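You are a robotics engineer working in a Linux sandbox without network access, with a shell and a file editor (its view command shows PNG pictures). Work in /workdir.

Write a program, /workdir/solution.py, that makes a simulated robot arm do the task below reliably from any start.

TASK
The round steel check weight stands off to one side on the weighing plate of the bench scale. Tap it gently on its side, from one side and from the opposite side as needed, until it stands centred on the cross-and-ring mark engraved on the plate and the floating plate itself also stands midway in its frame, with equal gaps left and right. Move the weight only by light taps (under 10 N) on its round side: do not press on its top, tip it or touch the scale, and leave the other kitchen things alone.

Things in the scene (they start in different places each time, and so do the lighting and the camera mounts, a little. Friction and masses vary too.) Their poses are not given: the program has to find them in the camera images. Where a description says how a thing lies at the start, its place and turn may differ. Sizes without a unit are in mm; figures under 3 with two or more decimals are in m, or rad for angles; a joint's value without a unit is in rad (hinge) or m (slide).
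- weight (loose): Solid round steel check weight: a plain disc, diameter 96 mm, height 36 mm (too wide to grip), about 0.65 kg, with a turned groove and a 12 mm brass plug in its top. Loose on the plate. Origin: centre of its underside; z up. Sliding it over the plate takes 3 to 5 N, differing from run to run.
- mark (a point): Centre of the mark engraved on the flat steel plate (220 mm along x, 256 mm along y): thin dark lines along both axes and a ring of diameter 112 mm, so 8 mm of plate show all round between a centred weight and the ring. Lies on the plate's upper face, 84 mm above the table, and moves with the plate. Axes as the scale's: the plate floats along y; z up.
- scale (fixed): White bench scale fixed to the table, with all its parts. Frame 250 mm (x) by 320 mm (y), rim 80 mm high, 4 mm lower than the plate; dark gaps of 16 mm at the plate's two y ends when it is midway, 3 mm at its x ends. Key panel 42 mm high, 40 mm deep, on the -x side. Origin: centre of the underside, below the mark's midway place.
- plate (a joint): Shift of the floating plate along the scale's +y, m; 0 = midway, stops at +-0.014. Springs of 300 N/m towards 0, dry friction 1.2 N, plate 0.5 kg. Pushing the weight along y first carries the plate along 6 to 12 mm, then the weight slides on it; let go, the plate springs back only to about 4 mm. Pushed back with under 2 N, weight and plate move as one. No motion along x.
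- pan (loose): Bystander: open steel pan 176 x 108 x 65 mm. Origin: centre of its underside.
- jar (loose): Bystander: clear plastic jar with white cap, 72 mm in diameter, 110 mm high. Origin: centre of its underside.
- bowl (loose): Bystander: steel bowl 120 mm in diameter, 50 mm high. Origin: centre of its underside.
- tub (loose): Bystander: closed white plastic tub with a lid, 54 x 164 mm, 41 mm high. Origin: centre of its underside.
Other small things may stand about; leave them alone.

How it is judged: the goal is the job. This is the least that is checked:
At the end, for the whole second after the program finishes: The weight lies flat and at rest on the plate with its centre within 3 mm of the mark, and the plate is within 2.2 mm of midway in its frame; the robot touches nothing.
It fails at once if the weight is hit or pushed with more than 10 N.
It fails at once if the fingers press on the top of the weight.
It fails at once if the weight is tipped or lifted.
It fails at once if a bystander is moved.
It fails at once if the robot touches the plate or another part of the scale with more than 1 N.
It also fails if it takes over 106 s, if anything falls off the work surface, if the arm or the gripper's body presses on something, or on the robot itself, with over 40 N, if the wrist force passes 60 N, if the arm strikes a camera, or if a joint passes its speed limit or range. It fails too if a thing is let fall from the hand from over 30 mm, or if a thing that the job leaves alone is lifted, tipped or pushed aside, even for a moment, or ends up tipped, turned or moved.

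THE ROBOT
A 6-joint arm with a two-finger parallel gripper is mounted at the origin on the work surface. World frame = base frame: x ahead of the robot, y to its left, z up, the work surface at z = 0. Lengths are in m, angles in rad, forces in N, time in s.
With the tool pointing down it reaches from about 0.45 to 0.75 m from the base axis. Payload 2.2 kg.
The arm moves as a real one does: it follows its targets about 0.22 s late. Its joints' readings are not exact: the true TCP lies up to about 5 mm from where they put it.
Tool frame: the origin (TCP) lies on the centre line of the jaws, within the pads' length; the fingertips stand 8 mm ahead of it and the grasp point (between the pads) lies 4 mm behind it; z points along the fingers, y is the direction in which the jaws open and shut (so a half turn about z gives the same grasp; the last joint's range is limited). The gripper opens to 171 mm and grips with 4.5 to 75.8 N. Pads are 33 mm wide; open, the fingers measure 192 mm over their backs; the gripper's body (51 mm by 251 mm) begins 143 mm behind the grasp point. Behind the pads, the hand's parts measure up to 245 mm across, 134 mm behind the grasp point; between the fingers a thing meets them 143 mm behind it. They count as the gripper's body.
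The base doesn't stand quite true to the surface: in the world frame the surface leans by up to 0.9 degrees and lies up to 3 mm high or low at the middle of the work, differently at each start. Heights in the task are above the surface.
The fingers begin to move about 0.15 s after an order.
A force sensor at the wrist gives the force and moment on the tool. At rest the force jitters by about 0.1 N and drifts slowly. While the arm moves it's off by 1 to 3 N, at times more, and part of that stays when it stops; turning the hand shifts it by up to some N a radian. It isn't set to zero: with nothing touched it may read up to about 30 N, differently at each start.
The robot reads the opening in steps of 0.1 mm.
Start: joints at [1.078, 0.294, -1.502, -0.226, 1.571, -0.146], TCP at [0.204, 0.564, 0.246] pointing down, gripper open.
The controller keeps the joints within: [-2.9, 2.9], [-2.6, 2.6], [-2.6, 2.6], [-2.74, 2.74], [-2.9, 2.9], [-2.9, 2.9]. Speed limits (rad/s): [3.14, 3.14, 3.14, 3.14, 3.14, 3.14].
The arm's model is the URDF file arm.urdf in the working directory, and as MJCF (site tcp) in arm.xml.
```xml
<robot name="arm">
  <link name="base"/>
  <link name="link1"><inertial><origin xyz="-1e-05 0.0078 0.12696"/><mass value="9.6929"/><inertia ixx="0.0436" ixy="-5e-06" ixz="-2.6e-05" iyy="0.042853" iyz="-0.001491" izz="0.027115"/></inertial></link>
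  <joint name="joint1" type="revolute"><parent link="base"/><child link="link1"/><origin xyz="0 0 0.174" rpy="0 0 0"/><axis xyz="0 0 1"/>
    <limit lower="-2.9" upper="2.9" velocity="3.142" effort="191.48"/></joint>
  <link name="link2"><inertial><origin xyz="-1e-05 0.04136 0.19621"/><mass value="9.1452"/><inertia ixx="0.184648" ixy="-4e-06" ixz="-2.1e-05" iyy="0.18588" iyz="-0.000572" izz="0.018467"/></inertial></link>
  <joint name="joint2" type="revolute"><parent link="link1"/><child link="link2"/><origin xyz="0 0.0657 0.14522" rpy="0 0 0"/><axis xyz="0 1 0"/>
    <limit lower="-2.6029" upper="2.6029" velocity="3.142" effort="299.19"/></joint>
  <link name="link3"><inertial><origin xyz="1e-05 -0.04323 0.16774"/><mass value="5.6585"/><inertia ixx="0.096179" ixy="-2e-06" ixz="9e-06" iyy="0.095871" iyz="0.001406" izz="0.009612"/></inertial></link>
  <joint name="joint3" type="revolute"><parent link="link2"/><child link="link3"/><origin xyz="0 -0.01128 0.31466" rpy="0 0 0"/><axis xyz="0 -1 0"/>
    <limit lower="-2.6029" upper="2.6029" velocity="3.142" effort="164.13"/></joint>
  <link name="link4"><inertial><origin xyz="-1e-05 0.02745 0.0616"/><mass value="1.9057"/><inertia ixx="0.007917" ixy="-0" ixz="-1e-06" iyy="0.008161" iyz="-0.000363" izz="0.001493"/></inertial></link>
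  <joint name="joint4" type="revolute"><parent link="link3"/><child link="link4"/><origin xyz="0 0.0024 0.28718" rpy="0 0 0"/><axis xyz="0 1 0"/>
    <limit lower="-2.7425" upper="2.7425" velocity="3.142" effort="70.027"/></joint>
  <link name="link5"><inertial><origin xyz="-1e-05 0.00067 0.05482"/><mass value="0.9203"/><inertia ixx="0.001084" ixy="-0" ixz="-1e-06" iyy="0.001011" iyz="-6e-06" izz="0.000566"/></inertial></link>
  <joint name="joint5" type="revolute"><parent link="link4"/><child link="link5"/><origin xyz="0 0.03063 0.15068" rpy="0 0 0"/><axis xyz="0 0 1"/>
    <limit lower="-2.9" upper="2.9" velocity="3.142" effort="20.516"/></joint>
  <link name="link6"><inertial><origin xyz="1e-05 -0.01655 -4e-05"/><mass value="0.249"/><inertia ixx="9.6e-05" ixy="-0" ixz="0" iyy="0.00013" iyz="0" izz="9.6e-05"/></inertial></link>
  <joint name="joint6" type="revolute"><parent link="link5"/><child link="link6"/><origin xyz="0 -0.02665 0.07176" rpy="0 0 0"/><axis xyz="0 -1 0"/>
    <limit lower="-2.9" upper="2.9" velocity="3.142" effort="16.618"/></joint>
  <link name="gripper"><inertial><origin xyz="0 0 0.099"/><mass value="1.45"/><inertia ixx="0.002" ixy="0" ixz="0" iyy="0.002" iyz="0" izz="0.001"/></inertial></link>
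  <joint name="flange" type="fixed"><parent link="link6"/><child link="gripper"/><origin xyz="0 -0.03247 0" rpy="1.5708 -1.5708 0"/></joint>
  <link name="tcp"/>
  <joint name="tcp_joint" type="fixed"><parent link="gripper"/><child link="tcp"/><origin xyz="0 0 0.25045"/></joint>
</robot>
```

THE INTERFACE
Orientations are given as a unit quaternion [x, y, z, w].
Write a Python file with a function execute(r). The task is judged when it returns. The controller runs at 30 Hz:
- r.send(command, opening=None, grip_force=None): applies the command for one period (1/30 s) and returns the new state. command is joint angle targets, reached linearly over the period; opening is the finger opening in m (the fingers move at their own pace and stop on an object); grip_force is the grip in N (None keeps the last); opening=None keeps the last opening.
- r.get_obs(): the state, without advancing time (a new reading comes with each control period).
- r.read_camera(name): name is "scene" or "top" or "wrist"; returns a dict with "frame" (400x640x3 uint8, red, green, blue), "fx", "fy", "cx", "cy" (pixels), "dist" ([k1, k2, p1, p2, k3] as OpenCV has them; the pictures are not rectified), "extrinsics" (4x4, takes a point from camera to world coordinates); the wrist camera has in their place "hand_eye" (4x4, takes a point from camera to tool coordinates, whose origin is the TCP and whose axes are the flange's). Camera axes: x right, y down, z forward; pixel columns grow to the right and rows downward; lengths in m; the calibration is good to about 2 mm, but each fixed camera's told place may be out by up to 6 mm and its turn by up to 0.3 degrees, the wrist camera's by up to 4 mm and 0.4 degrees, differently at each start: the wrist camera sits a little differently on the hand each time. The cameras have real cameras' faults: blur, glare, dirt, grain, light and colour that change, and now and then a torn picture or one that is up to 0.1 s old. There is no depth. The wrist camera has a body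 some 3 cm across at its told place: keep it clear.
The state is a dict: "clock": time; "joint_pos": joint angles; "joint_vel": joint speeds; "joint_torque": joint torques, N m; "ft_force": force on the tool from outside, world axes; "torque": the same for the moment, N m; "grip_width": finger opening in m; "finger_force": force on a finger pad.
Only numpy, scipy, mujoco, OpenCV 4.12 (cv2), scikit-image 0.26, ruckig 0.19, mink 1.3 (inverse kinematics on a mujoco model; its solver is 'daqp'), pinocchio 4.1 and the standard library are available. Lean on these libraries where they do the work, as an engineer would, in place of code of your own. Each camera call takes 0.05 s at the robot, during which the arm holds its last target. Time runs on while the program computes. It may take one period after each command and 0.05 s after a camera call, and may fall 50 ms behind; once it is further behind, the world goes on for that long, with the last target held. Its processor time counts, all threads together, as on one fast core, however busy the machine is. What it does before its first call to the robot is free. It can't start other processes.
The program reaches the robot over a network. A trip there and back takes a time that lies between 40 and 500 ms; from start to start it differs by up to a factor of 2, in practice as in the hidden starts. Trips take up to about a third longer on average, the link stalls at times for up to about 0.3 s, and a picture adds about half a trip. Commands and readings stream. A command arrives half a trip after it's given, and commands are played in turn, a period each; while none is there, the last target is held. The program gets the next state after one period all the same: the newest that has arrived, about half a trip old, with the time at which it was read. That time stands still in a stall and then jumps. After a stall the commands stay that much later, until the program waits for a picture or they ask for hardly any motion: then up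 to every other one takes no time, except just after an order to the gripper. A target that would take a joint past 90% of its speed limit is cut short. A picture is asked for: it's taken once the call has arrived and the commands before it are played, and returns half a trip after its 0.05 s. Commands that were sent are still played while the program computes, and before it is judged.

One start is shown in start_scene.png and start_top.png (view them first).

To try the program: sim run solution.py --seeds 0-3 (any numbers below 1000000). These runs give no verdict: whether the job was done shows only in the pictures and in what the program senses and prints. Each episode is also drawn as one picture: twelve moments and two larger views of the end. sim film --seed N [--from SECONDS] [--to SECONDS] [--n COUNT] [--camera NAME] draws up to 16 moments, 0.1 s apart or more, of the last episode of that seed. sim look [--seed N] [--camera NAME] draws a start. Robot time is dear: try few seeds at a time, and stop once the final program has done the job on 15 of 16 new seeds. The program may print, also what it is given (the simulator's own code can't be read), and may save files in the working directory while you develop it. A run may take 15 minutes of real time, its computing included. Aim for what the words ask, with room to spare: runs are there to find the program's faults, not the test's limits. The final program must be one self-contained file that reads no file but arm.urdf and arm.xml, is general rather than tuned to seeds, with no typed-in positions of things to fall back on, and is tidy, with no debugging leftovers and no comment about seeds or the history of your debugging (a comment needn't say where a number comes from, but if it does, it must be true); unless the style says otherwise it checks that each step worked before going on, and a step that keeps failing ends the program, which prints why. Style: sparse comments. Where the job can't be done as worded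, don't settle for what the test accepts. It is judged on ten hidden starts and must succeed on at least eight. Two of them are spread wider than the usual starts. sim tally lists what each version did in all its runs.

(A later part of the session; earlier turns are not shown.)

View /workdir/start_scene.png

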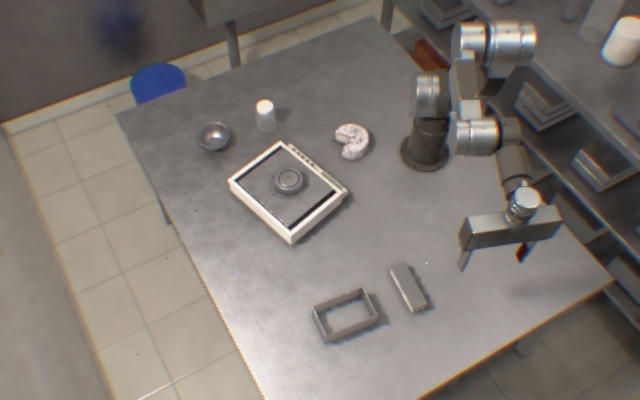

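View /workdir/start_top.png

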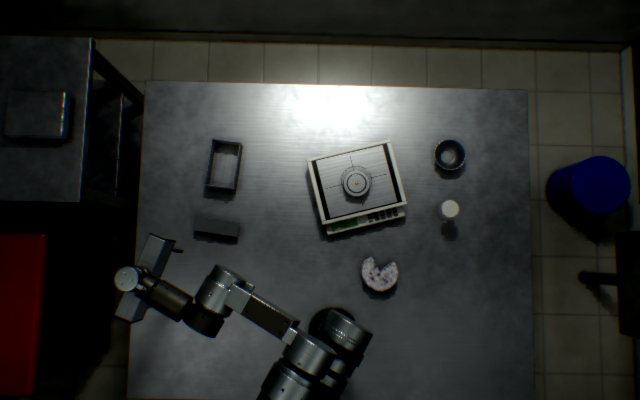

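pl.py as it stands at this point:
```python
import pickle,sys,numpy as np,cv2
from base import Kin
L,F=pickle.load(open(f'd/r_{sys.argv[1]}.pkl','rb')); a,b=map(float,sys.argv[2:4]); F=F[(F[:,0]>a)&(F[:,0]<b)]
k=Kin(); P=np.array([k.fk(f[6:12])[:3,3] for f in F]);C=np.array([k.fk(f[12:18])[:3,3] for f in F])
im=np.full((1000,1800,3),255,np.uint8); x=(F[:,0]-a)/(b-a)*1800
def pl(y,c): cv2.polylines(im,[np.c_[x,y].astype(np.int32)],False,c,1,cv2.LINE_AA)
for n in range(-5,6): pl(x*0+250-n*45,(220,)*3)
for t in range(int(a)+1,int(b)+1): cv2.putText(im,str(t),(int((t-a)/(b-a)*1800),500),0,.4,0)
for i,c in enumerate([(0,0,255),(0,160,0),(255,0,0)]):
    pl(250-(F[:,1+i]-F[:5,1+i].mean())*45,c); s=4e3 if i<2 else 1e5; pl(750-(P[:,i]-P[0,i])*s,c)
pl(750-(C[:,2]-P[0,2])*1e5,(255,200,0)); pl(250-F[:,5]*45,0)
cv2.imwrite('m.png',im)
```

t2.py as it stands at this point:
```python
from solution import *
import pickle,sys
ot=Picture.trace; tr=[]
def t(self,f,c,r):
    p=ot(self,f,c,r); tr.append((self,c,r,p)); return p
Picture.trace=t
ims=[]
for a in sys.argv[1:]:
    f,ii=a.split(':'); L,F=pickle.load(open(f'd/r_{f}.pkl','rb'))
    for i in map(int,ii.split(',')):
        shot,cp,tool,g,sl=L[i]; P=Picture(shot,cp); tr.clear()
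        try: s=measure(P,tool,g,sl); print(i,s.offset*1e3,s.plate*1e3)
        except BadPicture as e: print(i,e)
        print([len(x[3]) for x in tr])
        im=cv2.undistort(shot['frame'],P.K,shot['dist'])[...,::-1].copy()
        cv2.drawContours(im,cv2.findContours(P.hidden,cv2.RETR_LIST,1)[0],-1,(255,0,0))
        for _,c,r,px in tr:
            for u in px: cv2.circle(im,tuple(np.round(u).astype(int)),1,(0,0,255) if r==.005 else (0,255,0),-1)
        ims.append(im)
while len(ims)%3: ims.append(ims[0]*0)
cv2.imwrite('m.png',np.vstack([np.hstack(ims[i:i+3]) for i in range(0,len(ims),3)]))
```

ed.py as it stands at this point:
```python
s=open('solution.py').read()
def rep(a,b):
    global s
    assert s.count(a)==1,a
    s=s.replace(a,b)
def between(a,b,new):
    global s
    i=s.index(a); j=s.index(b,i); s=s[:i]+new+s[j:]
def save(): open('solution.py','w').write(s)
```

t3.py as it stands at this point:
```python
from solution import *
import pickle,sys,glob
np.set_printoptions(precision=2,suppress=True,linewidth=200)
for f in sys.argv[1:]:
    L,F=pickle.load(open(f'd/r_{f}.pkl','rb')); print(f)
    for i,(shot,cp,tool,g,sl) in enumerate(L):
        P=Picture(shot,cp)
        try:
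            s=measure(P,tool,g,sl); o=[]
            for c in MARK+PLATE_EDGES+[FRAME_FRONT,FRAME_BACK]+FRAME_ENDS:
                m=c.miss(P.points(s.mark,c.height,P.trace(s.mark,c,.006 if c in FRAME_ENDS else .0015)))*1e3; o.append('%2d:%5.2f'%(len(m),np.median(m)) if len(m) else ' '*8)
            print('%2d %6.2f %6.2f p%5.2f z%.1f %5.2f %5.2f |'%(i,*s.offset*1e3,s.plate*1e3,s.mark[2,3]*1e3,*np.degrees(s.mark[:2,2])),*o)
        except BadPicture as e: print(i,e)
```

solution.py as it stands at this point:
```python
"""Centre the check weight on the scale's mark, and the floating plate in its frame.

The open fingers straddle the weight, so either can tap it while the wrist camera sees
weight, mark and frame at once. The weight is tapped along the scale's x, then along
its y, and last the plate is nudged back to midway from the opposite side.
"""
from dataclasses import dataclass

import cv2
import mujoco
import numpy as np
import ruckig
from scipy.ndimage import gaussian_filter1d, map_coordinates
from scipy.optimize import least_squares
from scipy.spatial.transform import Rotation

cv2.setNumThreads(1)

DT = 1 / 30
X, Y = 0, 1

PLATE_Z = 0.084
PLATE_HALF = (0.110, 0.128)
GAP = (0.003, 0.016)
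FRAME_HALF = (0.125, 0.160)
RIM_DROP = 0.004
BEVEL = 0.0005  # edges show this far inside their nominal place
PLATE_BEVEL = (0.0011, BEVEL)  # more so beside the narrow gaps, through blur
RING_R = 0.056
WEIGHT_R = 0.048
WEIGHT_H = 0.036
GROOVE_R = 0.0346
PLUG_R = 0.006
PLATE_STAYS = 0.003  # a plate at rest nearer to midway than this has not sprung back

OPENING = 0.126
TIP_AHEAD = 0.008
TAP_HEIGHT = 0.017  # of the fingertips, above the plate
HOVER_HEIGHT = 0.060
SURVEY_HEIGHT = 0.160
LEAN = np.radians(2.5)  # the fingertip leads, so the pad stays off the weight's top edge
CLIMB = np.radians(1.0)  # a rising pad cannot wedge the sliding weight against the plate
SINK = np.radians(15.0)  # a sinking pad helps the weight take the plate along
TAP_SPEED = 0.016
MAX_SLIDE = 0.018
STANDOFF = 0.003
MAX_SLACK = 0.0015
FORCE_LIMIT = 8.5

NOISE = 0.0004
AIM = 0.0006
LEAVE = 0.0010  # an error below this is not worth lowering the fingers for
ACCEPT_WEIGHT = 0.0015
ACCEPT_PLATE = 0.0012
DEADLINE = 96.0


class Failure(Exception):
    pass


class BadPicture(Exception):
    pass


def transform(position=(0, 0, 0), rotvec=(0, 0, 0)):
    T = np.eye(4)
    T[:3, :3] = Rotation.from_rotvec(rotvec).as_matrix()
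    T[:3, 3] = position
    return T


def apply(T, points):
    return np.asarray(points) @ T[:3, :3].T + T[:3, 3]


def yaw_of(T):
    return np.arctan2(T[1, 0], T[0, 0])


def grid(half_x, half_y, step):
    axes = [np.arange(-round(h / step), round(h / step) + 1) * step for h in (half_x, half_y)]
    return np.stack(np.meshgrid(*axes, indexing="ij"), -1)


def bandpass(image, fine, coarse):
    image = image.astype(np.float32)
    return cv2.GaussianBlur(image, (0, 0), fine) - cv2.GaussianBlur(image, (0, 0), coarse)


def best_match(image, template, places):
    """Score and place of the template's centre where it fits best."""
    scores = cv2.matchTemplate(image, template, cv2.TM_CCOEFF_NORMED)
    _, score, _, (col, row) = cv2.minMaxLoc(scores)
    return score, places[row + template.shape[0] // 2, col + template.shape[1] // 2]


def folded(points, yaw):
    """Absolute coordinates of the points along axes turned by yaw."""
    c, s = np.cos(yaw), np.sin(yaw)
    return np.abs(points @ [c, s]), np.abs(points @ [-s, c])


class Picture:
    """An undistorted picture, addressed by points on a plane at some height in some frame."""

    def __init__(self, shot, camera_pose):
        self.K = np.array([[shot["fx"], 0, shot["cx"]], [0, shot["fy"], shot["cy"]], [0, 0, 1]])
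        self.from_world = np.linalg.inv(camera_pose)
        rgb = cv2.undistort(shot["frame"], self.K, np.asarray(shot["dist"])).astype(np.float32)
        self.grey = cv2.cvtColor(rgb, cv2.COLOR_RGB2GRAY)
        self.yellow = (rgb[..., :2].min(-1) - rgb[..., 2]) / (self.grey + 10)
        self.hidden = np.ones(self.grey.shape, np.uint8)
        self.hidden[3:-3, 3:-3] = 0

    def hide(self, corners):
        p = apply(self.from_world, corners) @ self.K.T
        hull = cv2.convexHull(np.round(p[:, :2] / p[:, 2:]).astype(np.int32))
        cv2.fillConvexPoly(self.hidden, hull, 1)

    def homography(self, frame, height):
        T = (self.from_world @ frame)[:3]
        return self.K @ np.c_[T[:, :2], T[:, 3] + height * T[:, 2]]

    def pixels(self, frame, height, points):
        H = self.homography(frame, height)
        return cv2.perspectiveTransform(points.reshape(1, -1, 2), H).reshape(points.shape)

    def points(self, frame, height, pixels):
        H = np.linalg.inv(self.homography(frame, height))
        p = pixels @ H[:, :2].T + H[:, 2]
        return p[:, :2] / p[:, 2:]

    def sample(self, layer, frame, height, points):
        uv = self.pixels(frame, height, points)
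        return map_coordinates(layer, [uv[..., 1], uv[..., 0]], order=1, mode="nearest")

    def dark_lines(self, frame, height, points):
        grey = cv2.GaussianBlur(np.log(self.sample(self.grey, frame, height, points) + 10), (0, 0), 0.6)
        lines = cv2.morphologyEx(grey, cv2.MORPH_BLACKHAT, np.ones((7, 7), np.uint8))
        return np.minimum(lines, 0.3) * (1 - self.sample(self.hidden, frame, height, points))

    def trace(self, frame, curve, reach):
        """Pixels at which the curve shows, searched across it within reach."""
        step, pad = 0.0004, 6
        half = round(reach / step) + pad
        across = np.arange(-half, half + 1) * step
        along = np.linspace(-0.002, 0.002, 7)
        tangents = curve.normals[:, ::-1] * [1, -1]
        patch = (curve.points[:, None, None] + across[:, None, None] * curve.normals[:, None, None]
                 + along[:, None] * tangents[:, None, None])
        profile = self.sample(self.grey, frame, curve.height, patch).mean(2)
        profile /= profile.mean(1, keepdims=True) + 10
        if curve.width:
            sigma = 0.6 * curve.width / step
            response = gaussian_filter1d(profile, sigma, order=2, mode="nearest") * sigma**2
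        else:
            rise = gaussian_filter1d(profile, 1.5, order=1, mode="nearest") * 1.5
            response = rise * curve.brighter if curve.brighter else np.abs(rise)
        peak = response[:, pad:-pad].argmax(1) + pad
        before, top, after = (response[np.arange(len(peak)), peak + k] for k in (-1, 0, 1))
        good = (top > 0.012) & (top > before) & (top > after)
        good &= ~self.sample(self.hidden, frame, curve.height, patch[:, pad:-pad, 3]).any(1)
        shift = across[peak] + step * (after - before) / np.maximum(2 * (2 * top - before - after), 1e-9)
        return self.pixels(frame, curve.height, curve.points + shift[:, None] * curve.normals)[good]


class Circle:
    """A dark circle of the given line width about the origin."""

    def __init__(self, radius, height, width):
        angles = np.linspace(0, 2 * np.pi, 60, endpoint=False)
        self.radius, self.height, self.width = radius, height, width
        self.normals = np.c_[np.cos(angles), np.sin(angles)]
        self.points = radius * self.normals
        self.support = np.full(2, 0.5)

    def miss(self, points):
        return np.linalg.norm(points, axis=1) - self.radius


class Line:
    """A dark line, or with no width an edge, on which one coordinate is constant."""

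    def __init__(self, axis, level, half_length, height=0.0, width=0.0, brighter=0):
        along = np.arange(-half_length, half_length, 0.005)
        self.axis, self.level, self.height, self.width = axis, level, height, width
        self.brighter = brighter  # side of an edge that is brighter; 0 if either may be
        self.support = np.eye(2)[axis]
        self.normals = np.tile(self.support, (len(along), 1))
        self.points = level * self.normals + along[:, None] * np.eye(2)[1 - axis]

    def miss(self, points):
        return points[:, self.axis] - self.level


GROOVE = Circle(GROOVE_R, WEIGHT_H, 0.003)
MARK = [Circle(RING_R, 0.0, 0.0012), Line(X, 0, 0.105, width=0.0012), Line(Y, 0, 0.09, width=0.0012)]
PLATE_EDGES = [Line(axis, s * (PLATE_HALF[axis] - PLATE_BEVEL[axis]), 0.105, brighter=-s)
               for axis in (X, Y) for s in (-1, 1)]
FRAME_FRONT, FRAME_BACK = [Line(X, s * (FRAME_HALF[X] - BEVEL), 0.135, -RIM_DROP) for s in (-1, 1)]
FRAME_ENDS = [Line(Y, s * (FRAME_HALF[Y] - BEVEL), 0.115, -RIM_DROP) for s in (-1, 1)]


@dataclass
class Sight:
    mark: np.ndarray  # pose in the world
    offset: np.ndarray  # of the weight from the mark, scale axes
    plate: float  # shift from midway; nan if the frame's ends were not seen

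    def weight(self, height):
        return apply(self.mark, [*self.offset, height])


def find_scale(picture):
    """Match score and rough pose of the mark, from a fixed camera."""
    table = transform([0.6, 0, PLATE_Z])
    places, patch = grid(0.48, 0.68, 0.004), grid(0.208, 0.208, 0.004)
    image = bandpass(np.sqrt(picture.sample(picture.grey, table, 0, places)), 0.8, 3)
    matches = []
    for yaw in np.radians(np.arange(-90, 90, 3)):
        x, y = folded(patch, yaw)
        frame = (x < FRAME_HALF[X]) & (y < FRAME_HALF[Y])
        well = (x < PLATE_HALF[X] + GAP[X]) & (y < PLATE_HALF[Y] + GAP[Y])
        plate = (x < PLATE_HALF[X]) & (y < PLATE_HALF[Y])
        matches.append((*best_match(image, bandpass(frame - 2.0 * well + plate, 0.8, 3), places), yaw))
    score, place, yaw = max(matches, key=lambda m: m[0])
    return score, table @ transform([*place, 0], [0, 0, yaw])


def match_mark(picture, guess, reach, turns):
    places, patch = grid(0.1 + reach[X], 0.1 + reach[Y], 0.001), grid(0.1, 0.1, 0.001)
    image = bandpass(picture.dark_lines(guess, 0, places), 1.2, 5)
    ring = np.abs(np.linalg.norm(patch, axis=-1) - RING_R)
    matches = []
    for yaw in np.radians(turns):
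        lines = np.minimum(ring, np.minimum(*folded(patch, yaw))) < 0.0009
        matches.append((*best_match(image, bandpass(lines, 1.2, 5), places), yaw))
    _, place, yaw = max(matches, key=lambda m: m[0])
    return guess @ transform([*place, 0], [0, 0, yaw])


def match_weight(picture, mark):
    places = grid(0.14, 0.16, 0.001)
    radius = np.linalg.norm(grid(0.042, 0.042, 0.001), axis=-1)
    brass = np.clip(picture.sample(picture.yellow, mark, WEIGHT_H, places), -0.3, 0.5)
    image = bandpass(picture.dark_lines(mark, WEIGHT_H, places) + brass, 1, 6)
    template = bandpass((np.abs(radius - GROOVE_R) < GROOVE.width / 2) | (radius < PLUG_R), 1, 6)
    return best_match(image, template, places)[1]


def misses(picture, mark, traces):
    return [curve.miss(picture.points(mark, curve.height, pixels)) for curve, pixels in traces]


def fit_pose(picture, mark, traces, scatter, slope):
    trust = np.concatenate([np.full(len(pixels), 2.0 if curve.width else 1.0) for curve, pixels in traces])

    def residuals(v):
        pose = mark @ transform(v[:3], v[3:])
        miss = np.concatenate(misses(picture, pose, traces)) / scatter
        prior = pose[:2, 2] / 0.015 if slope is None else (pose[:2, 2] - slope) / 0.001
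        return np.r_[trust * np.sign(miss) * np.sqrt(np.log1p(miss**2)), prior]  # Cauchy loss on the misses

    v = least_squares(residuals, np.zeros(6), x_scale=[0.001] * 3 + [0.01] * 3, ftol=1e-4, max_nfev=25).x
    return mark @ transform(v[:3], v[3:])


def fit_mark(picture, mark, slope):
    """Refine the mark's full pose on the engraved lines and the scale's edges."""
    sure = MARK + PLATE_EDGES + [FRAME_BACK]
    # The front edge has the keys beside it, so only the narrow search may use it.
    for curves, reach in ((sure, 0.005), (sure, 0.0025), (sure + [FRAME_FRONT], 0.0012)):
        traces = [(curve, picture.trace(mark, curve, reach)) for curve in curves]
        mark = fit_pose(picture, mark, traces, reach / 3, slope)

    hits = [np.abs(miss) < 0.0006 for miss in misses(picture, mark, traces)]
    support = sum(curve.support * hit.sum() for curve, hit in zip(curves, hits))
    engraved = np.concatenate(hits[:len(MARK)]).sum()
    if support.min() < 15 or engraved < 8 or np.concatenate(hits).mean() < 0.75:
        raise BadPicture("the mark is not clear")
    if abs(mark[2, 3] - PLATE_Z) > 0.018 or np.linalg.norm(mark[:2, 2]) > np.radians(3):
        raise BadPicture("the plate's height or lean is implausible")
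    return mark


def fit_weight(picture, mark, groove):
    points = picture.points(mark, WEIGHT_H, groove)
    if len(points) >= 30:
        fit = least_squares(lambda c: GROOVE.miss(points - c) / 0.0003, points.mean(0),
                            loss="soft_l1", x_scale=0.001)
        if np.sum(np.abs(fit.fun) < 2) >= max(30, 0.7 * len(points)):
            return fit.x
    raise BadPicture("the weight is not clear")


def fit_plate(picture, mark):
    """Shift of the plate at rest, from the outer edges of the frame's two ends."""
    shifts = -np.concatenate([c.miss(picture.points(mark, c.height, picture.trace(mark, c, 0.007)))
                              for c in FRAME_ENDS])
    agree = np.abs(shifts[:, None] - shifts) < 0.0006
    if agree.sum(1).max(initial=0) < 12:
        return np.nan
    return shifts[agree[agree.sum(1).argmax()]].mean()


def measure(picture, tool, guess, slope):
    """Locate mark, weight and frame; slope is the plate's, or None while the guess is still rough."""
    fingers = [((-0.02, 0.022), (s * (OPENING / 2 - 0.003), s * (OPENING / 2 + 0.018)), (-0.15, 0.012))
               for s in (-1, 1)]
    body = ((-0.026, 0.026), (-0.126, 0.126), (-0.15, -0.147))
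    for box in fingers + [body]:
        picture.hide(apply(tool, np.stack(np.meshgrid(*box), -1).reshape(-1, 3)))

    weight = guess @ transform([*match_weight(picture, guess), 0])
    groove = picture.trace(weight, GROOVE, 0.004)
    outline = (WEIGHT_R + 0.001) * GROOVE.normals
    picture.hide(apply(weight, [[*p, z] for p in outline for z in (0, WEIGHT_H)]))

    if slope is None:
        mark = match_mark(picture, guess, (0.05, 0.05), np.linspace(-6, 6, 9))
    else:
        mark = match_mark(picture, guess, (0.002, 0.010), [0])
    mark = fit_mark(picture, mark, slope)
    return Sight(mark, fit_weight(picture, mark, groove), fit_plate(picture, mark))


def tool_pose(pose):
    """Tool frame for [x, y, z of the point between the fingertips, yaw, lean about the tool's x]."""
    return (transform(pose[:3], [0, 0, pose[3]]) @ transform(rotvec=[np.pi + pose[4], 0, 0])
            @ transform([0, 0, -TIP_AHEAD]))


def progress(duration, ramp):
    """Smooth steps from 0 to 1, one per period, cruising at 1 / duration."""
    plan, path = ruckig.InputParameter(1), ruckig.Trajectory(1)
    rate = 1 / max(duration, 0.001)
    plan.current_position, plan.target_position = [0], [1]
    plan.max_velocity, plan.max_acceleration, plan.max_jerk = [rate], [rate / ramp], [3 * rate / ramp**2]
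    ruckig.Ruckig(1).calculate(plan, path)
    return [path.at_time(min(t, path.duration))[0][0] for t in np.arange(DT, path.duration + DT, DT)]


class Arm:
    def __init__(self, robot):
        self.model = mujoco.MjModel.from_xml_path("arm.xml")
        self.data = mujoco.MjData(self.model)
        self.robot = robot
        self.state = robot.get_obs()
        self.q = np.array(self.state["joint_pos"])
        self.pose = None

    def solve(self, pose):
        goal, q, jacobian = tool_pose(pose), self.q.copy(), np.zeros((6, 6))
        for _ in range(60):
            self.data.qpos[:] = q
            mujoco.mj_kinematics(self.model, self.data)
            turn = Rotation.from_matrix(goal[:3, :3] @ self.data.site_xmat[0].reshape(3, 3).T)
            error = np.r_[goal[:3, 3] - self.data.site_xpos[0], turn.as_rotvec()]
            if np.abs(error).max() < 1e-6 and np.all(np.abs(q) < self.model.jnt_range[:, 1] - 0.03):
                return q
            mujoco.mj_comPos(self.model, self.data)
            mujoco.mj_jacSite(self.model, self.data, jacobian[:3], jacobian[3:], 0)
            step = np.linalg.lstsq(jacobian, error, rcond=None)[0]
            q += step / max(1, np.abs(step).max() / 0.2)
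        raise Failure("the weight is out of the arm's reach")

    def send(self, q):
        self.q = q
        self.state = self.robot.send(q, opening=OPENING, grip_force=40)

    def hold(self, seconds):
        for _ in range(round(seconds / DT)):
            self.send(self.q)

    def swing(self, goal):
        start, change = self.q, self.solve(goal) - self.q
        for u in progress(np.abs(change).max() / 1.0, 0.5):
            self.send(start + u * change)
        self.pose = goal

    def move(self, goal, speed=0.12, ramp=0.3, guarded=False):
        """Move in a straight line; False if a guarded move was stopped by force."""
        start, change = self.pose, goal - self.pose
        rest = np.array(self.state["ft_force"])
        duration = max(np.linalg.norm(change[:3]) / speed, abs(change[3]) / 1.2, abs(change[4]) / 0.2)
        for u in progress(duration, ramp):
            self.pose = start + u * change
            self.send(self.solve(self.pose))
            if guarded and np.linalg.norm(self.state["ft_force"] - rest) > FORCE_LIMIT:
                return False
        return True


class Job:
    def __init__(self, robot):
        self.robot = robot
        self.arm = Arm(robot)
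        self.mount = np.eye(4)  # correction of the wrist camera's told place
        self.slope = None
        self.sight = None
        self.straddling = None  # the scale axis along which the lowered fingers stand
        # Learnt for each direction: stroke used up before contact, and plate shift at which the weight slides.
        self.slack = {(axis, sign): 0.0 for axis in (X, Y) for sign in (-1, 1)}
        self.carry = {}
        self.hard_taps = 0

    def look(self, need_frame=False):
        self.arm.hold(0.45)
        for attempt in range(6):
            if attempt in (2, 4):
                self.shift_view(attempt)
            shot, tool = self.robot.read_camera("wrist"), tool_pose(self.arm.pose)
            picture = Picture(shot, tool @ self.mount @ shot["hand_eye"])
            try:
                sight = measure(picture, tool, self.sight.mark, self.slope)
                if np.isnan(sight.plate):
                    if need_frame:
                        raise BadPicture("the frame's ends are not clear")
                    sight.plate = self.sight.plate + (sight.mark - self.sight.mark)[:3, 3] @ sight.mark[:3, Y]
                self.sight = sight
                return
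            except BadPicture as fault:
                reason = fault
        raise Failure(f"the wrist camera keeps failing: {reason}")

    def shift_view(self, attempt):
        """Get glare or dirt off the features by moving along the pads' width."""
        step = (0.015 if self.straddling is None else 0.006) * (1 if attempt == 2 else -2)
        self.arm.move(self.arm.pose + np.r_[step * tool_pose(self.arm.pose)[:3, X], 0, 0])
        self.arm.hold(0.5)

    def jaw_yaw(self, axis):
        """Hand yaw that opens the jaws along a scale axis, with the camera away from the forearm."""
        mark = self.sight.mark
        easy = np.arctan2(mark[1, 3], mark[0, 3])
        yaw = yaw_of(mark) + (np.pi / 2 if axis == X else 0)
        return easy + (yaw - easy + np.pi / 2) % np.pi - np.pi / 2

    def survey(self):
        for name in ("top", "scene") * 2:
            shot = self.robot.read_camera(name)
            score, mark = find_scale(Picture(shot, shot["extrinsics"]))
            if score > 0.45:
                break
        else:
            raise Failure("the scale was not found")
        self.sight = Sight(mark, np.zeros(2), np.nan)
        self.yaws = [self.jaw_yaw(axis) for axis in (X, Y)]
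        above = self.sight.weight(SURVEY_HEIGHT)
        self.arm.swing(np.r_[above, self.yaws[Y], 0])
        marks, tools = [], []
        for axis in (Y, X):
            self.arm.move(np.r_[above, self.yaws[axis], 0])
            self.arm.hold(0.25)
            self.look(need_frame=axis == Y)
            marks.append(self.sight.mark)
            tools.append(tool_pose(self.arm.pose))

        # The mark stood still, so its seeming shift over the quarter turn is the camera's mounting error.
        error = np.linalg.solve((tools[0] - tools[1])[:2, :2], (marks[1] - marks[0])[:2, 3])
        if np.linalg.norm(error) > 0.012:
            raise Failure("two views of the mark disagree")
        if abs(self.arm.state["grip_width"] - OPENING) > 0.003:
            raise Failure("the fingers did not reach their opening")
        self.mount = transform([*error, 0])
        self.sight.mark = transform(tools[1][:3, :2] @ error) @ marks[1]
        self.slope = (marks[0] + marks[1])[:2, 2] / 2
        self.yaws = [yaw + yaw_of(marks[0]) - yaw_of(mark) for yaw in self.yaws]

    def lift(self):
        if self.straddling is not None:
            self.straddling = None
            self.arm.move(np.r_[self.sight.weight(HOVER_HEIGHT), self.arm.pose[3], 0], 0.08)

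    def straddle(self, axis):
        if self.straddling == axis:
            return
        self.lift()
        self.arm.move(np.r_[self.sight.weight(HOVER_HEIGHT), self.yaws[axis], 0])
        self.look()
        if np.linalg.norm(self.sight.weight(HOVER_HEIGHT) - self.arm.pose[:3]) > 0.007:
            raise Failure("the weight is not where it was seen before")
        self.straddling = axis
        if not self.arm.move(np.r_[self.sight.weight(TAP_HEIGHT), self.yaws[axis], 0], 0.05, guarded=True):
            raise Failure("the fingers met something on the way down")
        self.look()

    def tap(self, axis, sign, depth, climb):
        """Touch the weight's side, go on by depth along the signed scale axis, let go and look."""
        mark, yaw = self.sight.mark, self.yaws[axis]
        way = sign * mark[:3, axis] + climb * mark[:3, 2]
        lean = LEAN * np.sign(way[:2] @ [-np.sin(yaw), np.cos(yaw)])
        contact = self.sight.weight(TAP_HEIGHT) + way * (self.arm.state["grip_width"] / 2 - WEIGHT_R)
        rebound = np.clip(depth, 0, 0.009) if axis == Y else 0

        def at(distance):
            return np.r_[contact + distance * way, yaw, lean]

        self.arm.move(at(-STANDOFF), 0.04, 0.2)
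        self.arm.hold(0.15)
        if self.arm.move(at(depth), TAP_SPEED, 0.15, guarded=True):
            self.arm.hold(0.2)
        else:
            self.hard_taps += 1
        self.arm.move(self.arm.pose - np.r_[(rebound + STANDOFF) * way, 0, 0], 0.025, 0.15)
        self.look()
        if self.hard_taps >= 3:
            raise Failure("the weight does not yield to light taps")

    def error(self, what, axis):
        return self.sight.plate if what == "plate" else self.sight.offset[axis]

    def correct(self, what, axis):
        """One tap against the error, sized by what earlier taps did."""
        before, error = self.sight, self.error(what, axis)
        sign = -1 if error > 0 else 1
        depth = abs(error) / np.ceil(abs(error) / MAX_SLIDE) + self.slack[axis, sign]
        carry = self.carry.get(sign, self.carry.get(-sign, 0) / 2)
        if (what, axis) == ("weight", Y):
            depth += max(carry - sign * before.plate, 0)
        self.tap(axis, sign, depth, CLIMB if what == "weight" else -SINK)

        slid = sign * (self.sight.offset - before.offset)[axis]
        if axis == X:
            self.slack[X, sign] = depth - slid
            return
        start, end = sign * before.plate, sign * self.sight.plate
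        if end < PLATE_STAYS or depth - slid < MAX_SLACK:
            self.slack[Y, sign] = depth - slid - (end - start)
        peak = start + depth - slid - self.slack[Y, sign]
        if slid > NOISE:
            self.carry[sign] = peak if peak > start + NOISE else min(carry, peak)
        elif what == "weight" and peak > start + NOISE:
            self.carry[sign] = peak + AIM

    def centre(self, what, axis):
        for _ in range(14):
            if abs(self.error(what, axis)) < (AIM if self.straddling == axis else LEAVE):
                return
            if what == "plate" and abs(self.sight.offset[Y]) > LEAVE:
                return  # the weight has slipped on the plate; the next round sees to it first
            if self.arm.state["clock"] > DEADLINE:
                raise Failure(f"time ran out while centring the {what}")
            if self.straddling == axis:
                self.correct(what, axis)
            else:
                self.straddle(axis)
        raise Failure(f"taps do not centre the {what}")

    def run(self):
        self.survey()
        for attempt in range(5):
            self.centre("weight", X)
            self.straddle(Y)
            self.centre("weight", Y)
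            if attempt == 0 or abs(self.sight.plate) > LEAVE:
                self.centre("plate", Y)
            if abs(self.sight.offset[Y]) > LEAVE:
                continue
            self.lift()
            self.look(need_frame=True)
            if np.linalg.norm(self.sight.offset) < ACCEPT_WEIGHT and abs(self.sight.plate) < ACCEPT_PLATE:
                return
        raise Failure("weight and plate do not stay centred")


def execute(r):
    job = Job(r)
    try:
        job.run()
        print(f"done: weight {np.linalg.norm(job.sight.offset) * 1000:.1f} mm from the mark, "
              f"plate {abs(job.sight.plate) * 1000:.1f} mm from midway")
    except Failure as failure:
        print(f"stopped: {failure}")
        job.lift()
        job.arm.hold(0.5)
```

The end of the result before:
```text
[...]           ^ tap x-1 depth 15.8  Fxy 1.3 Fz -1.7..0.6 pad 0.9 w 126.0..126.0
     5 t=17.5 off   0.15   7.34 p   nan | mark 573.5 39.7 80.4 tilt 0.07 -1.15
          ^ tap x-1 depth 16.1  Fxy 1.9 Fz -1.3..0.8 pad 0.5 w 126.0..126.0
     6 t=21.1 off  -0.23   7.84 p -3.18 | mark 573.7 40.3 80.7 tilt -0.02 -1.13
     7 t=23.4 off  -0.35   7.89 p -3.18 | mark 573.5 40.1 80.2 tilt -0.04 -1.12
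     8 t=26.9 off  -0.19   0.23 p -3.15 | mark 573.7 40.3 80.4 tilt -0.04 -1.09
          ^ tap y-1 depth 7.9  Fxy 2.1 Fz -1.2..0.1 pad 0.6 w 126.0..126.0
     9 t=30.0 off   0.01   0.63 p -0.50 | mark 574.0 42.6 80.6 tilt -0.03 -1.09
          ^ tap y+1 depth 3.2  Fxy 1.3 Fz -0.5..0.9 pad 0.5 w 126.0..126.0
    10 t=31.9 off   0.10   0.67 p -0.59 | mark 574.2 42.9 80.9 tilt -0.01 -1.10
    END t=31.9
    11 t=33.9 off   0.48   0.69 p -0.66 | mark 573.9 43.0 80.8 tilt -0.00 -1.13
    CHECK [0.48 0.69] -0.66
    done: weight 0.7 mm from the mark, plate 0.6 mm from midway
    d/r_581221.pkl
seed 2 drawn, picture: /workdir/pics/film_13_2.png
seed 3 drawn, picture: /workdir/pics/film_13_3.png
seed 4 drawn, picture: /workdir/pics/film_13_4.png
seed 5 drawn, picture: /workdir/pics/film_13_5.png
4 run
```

```bash
cd /workdir; python3 pl.py 229557 33 43.5; cp m.png m2.png; python3 t2.py 229557:5,6,16
```

View /workdir/m2.png

View /workdir/m.png

```text
5 the mark is not clear
[60, 7, 1, 10, 12, 8, 0, 42, 15, 9, 1, 11, 12, 8, 0, 42, 15, 9, 1, 11, 13, 10, 0, 42, 15, 19]
6 [ 0.16683334 48.89489617] 1.139759750711493
[60, 7, 1, 10, 12, 8, 0, 42, 15, 9, 1, 11, 12, 8, 0, 42, 15, 9, 1, 11, 13, 10, 0, 42, 15, 19, 0, 46]
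16 [ 0.44877179 -0.39947416] 1.0074477290189667
[60, 22, 7, 13, 0, 42, 20, 22, 54, 27, 7, 12, 0, 42, 20, 23, 54, 29, 7, 12, 0, 42, 20, 23, 54, 0, 25, 29]
```

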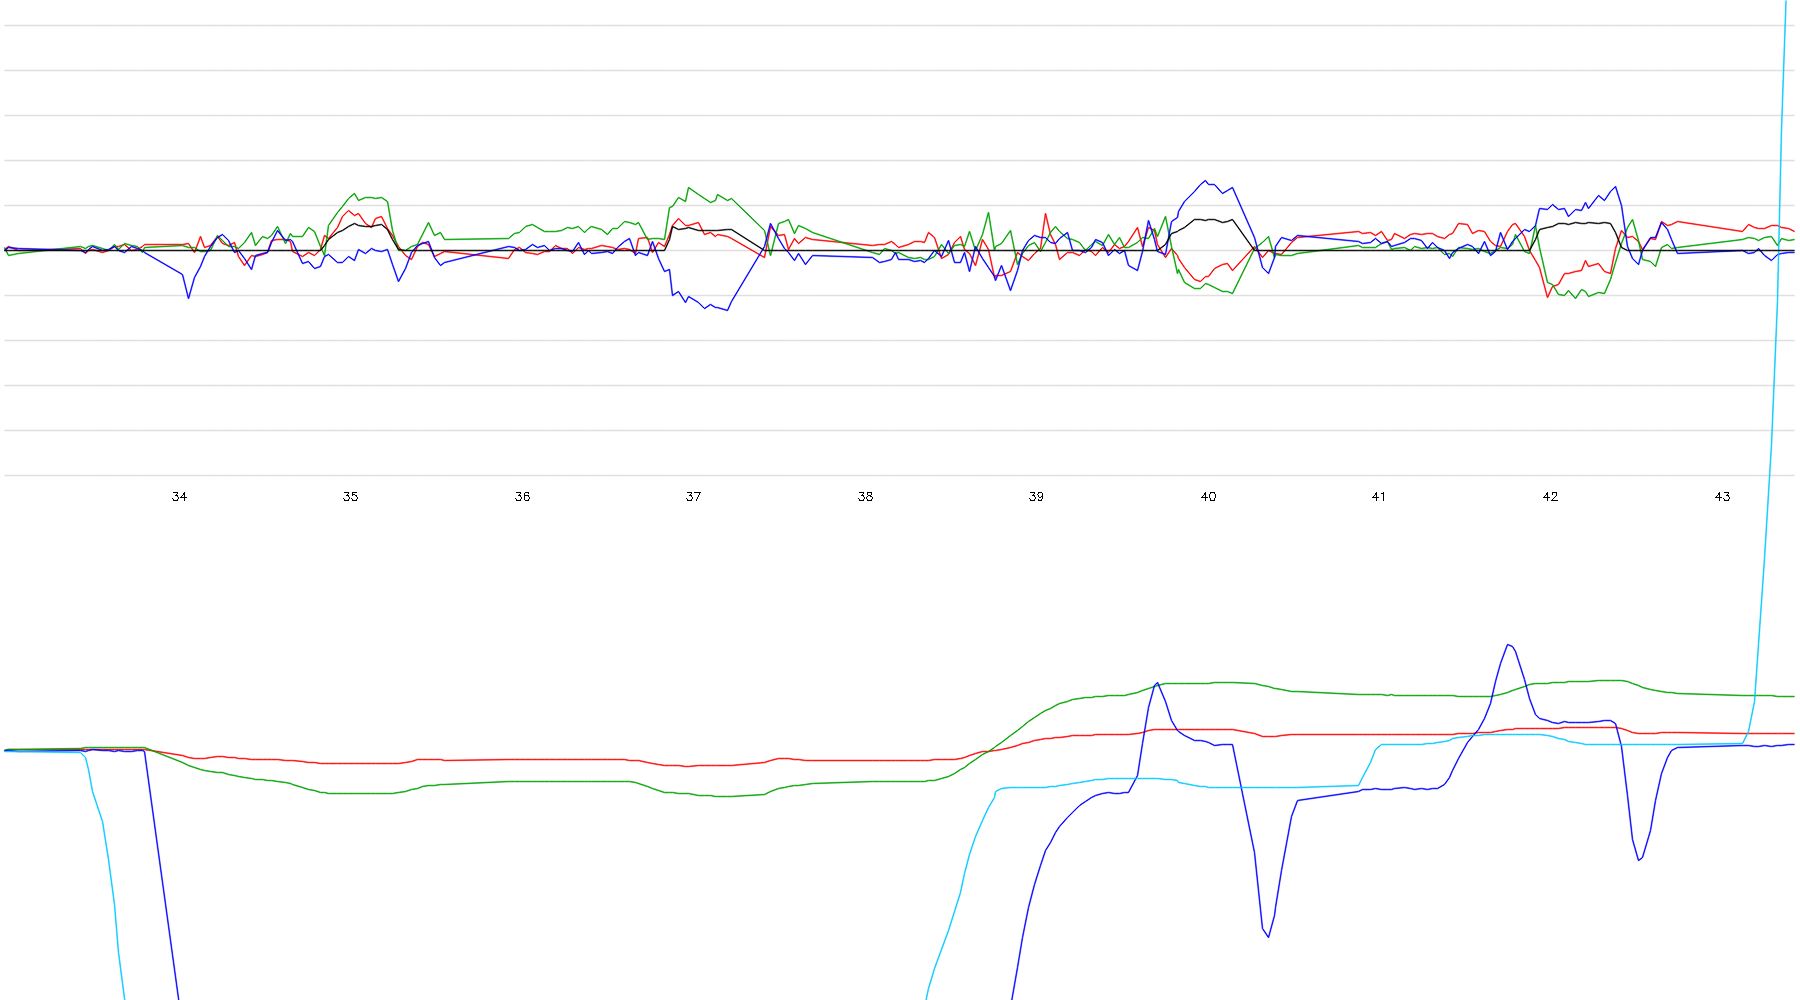

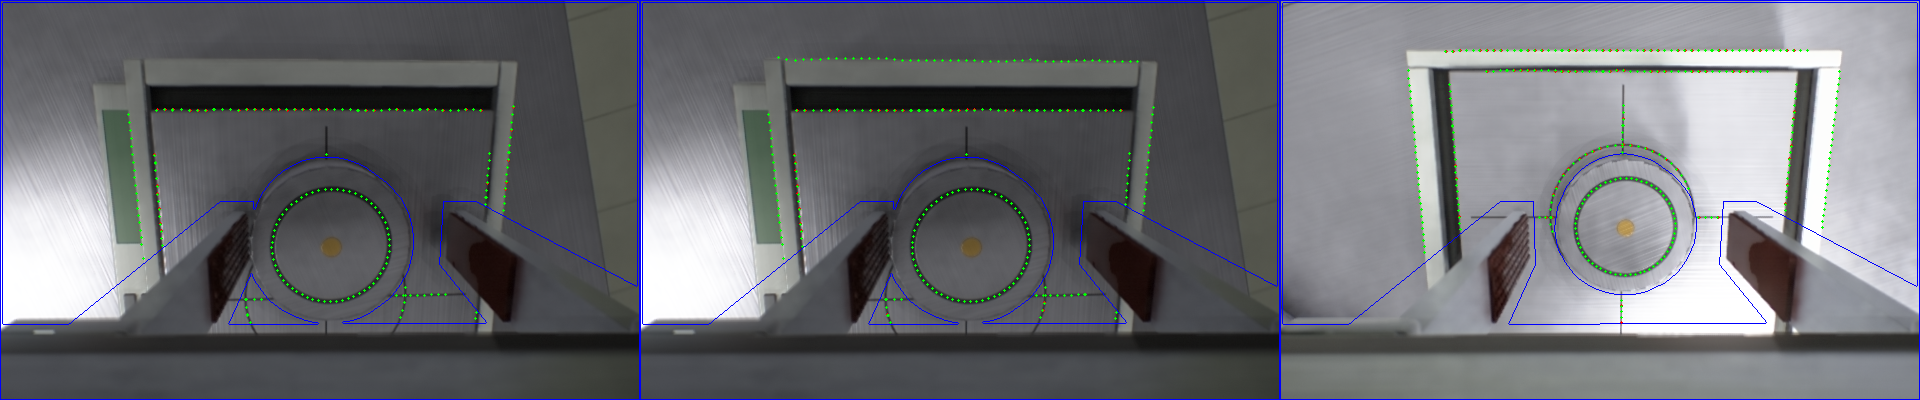

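```bash
cd /workdir; python3 - <<'E'
from ed import *
rep("2.0 if curve.width","1.5 if curve.width")
rep("engraved < 8 or np.concatenate(hits).mean() < 0.75","engraved < 6 or np.concatenate(hits).mean() < 0.7")
between("    shifts = -np.concat","\n\ndef measure",'''    ends = []
    for curve in FRAME_ENDS:
        shifts = -curve.miss(picture.points(mark, curve.height, picture.trace(mark, curve, 0.007)))
        agree = np.abs(shifts[:, None] - shifts) < 0.0005
        if agree.sum(1).max(initial=0) >= 10:
            ends.append(shifts[agree[agree.sum(1).argmax()]])
    if not ends:
        return np.nan
    means = [end.mean() for end in ends]
    return np.mean(means) if np.ptp(means) < 0.002 else max(ends, key=len).mean()
''')
rep("SINK = np.radians(15.0)  #","SINK = 0.5  #"); rep("CLIMB = np.radians(1.0)  # a rising","CLIMB = 0.017  # slope of a stroke: a rising")
rep("TAP_SPEED = 0.016\n","TAP_SPEED = 0.016\nLEAST_STROKE_TIME = 0.9  # the arm strays in height on short, quick strokes\n")
rep("        if self.arm.move(at(depth), TAP_SPEED, 0.15, guarded=True):","        speed = np.clip((STANDOFF + depth) / LEAST_STROKE_TIME, 0.002, TAP_SPEED)\n        if self.arm.move(at(depth), speed, 0.2, guarded=True):")
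rep("self.carry.get(-sign, 0) / 2","0.75 * self.carry.get(-sign, 0)")
rep('''        for _ in range(14):
            if abs(self.error(what, axis)) < (AIM if self.straddling == axis else LEAVE):''','''        for step in range(14):
            if abs(self.error(what, axis)) < (AIM if self.straddling == axis and step < 7 else LEAVE):''')
rep("  # an error below this is not worth lowering the fingers for","  # an error below this is not worth a new descent or many more taps")
rep('''        self.survey()
        for attempt''','''        self.survey()
        # A weight far out on the camera's side would put the mark behind the hand during the x taps.
        outward = self.sight.offset[Y] * np.sin(self.yaws[X] - yaw_of(self.sight.mark))
        if outward > max(0.035, abs(self.sight.offset[X])):
            self.centre("weight", Y)
        for attempt''')
rep("        self.sight = None\n","        self.sight = None\n        self.yaws = None  # of the hand, for taps along x and along y\n")
rep("mm from midway\")\n","mm from midway\")\n")
save()
E
sed -i 's/s.n=0$/s.n=0;s.yaws=[1.57,0]/' mock.py; python3 mock.py | cut -c1-300
python3 t3.py 229557 858353 199579 581221| cut -c1-45 | awk 'NF==1 || $1<8 || /not/'
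cat solution.py hook.py > dev.py; sim run dev.py --seeds 4,6,7 || sim run dev.py --seeds 4-6
```

```text
0.6 0.9 [ 0.806  1.     9.14  51.069] [19. 83.]
0.9 1.6 [ 1.     1.     5.58  41.616] [11. 64.]
1.6 3 [ 1.     1.     6.906 45.995] [16. 81.]
3 5 [ 0.998  0.998  8.644 53.31 ] [19. 98.]
time ran out while centring the weight ['y-1 13.0>36.9,-3.9', 'y-1 20.1>24.7,-3.9', 'y-1 20.2>14.4,-3.9', 'y-1 24.5>-2.0,-3.9', 'y+1 15.0>-2.0,3.9', 'y+1 9.7>-1.5,3.9', 'y+1 10.6>1.8,3.9', 'y-1 17.7>1.8,-3.9', 'y-1 12.4>-2.9,-3.9', 'y+1 17.8>-1.3,3.9', 'y+1 10.0>-0.7,3.9', 'x+1 12.4>-25.0,3.9', 'x+1
229557
 0 -15.28  49.61 p 1.15 z82.1  0.88 -0.54 | 4
 1 -15.16  49.56 p 1.24 z82.7  0.88 -0.53 | 3
 2 -15.16  49.38 p 1.07 z82.3  0.95 -0.43 | 2
 3 -15.16  49.16 p 1.21 z82.3  0.97 -0.45 |  
 4  -0.62  48.69 p 1.03 z82.8  0.93 -0.43 | 1
 5   0.26  48.59 p 1.16 z82.8  0.93 -0.43 |  
 6   0.26  48.67 p 1.18 z82.8  0.93 -0.43 |  
 7   0.27  49.05 p 1.16 z82.4  0.92 -0.54 | 2
858353
 0  31.64  53.89 p 0.02 z82.8 -0.62 -0.76 | 4
 1  31.43  53.87 p 0.32 z82.5 -0.43 -1.05 | 4
 2  31.46  53.57 p 0.20 z82.4 -0.50 -0.80 | 1
 3  31.51  53.45 p 0.25 z82.1 -0.51 -0.85 |  
 4  15.62  53.68 p 0.26 z82.7 -0.50 -0.78 | 1
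 5   0.24  53.76 p 0.08 z82.5 -0.47 -0.79 | 1
 6   0.18  54.18 p 0.92 z83.0 -0.48 -1.00 | 2
 7   0.23  54.22 p 1.28 z82.6 -0.46 -0.98 | 2
199579
 0 -21.44 -41.81 p-2.83 z84.1 -1.07 -0.83 | 3
 1 -21.30 -41.94 p-3.18 z83.5 -0.85 -0.60 | 4
 2 -21.13 -41.95 p  nan z83.1 -0.85 -0.62 | 3
 3 -21.05 -42.11 p  nan z83.3 -0.88 -0.68 | 3
 4 -10.42 -41.82 p  nan z83.7 -0.90 -0.67 | 3
 5   0.05 -41.50 p  nan z83.8 -0.92 -0.66 | 3
 6  -0.35 -41.24 p-3.08 z84.4 -1.00 -0.71 | 2
 7  -0.48 -41.32 p-3.01 z84.0 -0.99 -0.74 | 2
581221
 0  31.28   7.65 p-3.37 z80.9 -0.14 -1.10 | 3
 1  31.38   7.36 p-3.38 z80.7  0.07 -1.19 | 3
 2  31.45   7.32 p  nan z80.1  0.01 -1.11 | 2
 3  31.53   7.21 p  nan z80.4 -0.01 -1.11 | 2
 4  15.95   7.31 p  nan z80.6  0.01 -1.09 | 2
 5   0.20   7.29 p  nan z80.3  0.04 -1.15 |  
 6  -0.31   7.85 p-3.16 z80.5 -0.03 -1.13 | 2
 7  -0.40   7.89 p-3.18 z80.1 -0.04 -1.12 | 1
seed 4: ran (48.46 s, 0.16 s of it while the program computed)
  peaks (forces smoothed over 0.04 s; joint_speed as a share of its limit): {'wrist_N': 2.24, 'joint_speed': 0.4}
  printed:
     0 t=3.0 off -15.28  49.61 p  1.15 | mark 690.1 28.4 82.1 tilt 0.88 -0.54
     1 t=5.8 off -15.16  49.56 p  1.24 | mark 690.6 27.0 82.7 tilt 0.88 -0.53
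     2 t=8.3 off -15.10  49.49 p  1.17 | mark 691.0 27.5 82.0 tilt 0.88 -0.55
     3 t=10.4 off -15.14  49.53 p  1.37 | mark 691.2 26.7 82.0 tilt 0.88 -0.53
     4 t=14.5 off -15.05  31.81 p  0.91 | mark 691.1 26.8 82.3 tilt 0.90 -0.53
          ^ tap y-1 depth 17.9  Fxy 1.9 Fz -1.0..0.4 pad 0.6 w 126.0..126.0
     5 t=18.2 off -15.05  16.55 p  0.92 | mark 691.1 26.7 82.3 tilt 0.89 -0.51
          ^ tap y-1 depth 15.6  Fxy 1.3 Fz -1.0..0.5 pad 0.6 w 126.0..126.0
     6 t=22.1 off -15.03  -0.25 p  0.84 | mark 691.1 26.8 82.2 tilt 0.91 -0.51
          ^ tap y-1 depth 16.9  Fxy 2.0 Fz -0.9..0.6 pad 0.6 w 126.0..126.0
     7 t=25.5 off -14.91  -0.26 p   nan | mark 691.2 27.3 82.6 tilt 0.90 -0.48
     8 t=27.6 off -14.87  -0.42 p   nan | mark 691.0 27.1 82.0 tilt 0.90 -0.49
     9 t=31.0 off  -0.42  -0.68 p   nan | mark 691.2 27.3 82.4 tilt 0.87 -0.48
          ^ tap x+1 depth 14.9  Fxy 1.8 Fz -0.8..1.1 pad 0.8 w 126.0..126.0
    10 t=34.5 off  -0.64  -0.49 p  0.88 | mark 691.1 27.0 82.3 tilt 0.92 -0.52
    11 t=36.6 off  -0.67  -0.47 p  0.80 | mark 691.0 26.9 81.9 tilt 0.93 -0.51
    12 t=40.0 off  -0.67  -0.43 p  0.61 | mark 691.0 26.6 82.2 tilt 0.92 -0.50
          ^ tap y-1 depth 0.8  Fxy 1.6 Fz -0.5..1.2 pad 0.6 w 126.0..126.0
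    13 t=43.1 off  -0.60  -0.85 p  0.29 | mark 690.9 26.4 82.0 tilt 0.92 -0.50
          ^ tap y-1 depth 1.3  Fxy 1.4 Fz -0.4..1.6 pad 0.6 w 126.0..126.0
    14 t=44.9 off  -0.54  -0.92 p  0.36 | mark 691.0 26.5 82.6 tilt 0.92 -0.52
    END t=44.9
    15 t=46.8 off  -0.21  -0.89 p  0.28 | mark 690.5 27.2 81.9 tilt 0.90 -0.52
    CHECK [-0.21 -0.89] 0.28
    done: weight 1.1 mm from the mark, plate 0.4 mm from midway
    d/r_229557.pkl
seed 6: ran (44.52 s, 0.11 s of it while the program computed)
  peaks (forces smoothed over 0.04 s; joint_speed as a share of its limit): {'wrist_N': 3.65, 'joint_speed': 0.41}
  printed:
     0 t=3.0 off   3.90  48.04 p  3.40 | mark 530.9 71.5 88.6 tilt 1.02 -0.70
     1 t=6.1 off   4.14  47.94 p  3.77 | mark 533.9 69.9 88.9 tilt 0.97 -0.58
     2 t=8.7 off   3.96  47.87 p  3.43 | mark 532.8 72.1 87.9 tilt 1.02 -0.65
     3 t=11.0 off   4.04  47.92 p  3.77 | mark 533.2 71.4 88.4 tilt 1.02 -0.65
     4 t=15.3 off   4.00  31.65 p  0.11 | mark 533.0 68.5 88.7 tilt 1.04 -0.68
          ^ tap y-1 depth 19.7  Fxy 1.8 Fz -0.8..0.4 pad 0.6 w 126.0..126.0
     5 t=19.3 off   3.96  16.59 p  0.11 | mark 533.0 68.4 88.6 tilt 1.03 -0.67
          ^ tap y-1 depth 15.6  Fxy 1.6 Fz -0.9..0.5 pad 0.6 w 126.0..126.0
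     6 t=23.3 off   3.77  -0.41 p  0.14 | mark 533.1 68.6 88.7 tilt 1.01 -0.62
          ^ tap y-1 depth 17.2  Fxy 1.8 Fz -1.5..0.5 pad 0.7 w 126.0..126.0
     7 t=27.0 off   4.12  -0.43 p   nan | mark 533.1 68.4 88.8 tilt 0.99 -0.58
     8 t=29.2 off   4.16  -0.59 p   nan | mark 533.0 68.4 88.3 tilt 1.00 -0.58
     9 t=32.7 off   0.04  -0.66 p   nan | mark 533.4 68.3 88.5 tilt 0.99 -0.60
          ^ tap x-1 depth 4.2  Fxy 1.0 Fz -1.6..0.8 pad 0.5 w 126.0..126.0
    10 t=36.4 off  -0.18  -0.46 p  0.12 | mark 533.1 68.7 88.6 tilt 1.03 -0.65
    11 t=38.6 off  -0.22  -0.48 p  0.12 | mark 532.9 68.4 88.3 tilt 1.03 -0.62
    12 t=40.5 off  -0.20  -0.48 p  0.08 | mark 533.3 68.7 89.1 tilt 1.01 -0.62
    END t=40.5
    13 t=42.5 off   0.09  -0.47 p  0.01 | mark 532.9 69.2 88.6 tilt 1.01 -0.60
    CHECK [ 0.09 -0.47] 0.01
    done: weight 0.5 mm from the mark, plate 0.1 mm from midway
    d/r_629359.pkl
seed 7: ran (37.19 s, 0.1 s of it while the program computed)
  peaks (forces smoothed over 0.04 s; joint_speed as a share of its limit): {'wrist_N': 5.08, 'joint_speed': 0.38}
  printed:
     0 t=3.0 off  -3.01 -25.47 p -1.36 | mark 602.3 3.1 86.5 tilt -0.55 -1.01
     1 t=5.8 off  -2.91 -25.53 p -1.64 | mark 603.5 -0.5 85.8 tilt -0.74 -0.92
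     2 t=7.8 off  -2.84 -25.71 p   nan | mark 604.2 2.0 85.4 tilt -0.60 -0.93
     3 t=9.9 off  -2.86 -25.76 p   nan | mark 604.3 2.0 85.7 tilt -0.61 -0.92
     4 t=13.2 off  -0.62 -25.73 p   nan | mark 604.2 1.9 85.9 tilt -0.61 -0.91
          ^ tap x+1 depth 2.9  Fxy 1.6 Fz -0.5..1.7 pad 0.9 w 126.0..126.0
     5 t=16.0 off   0.14 -25.72 p   nan | mark 604.2 1.9 86.0 tilt -0.62 -0.91
          ^ tap x+1 depth 1.2  Fxy 1.6 Fz -0.8..1.4 pad 0.8 w 126.0..126.0
     6 t=19.4 off  -0.11 -25.49 p -1.47 | mark 604.9 1.8 85.9 tilt -0.60 -0.93
     7 t=21.5 off  -0.39 -25.51 p -1.44 | mark 604.9 1.6 85.4 tilt -0.60 -0.98
     8 t=25.2 off  -0.40 -12.24 p -0.51 | mark 605.3 2.2 85.4 tilt -0.61 -0.96
          ^ tap y+1 depth 14.2  Fxy 1.8 Fz -2.1..0.4 pad 0.7 w 126.0..126.0
     9 t=28.8 off  -0.53  -0.71 p  0.03 | mark 605.5 2.6 85.3 tilt -0.63 -0.95
          ^ tap y+1 depth 12.2  Fxy 2.2 Fz -2.0..0.0 pad 0.7 w 126.0..126.0
    10 t=31.9 off  -0.55  -0.51 p  0.25 | mark 605.5 2.7 85.4 tilt -0.63 -0.96
          ^ tap y+1 depth 0.9  Fxy 1.7 Fz -0.4..0.5 pad 0.6 w 126.0..126.0
    11 t=33.7 off  -0.66  -0.54 p  0.12 | mark 605.7 3.2 85.6 tilt -0.65 -0.95
    END t=33.7
    12 t=35.5 off   0.38  -0.56 p  0.12 | mark 604.7 4.0 85.5 tilt -0.51 -0.91
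    CHECK [ 0.38 -0.56] 0.12
    done: weight 0.9 mm from the mark, plate 0.1 mm from midway
    d/r_31304.pkl
seed 4 drawn, picture: /workdir/pics/film_16_4.png
seed 6 drawn, picture: /workdir/pics/film_16_6.png
seed 7 drawn, picture: /workdir/pics/film_16_7.png
3 run
```

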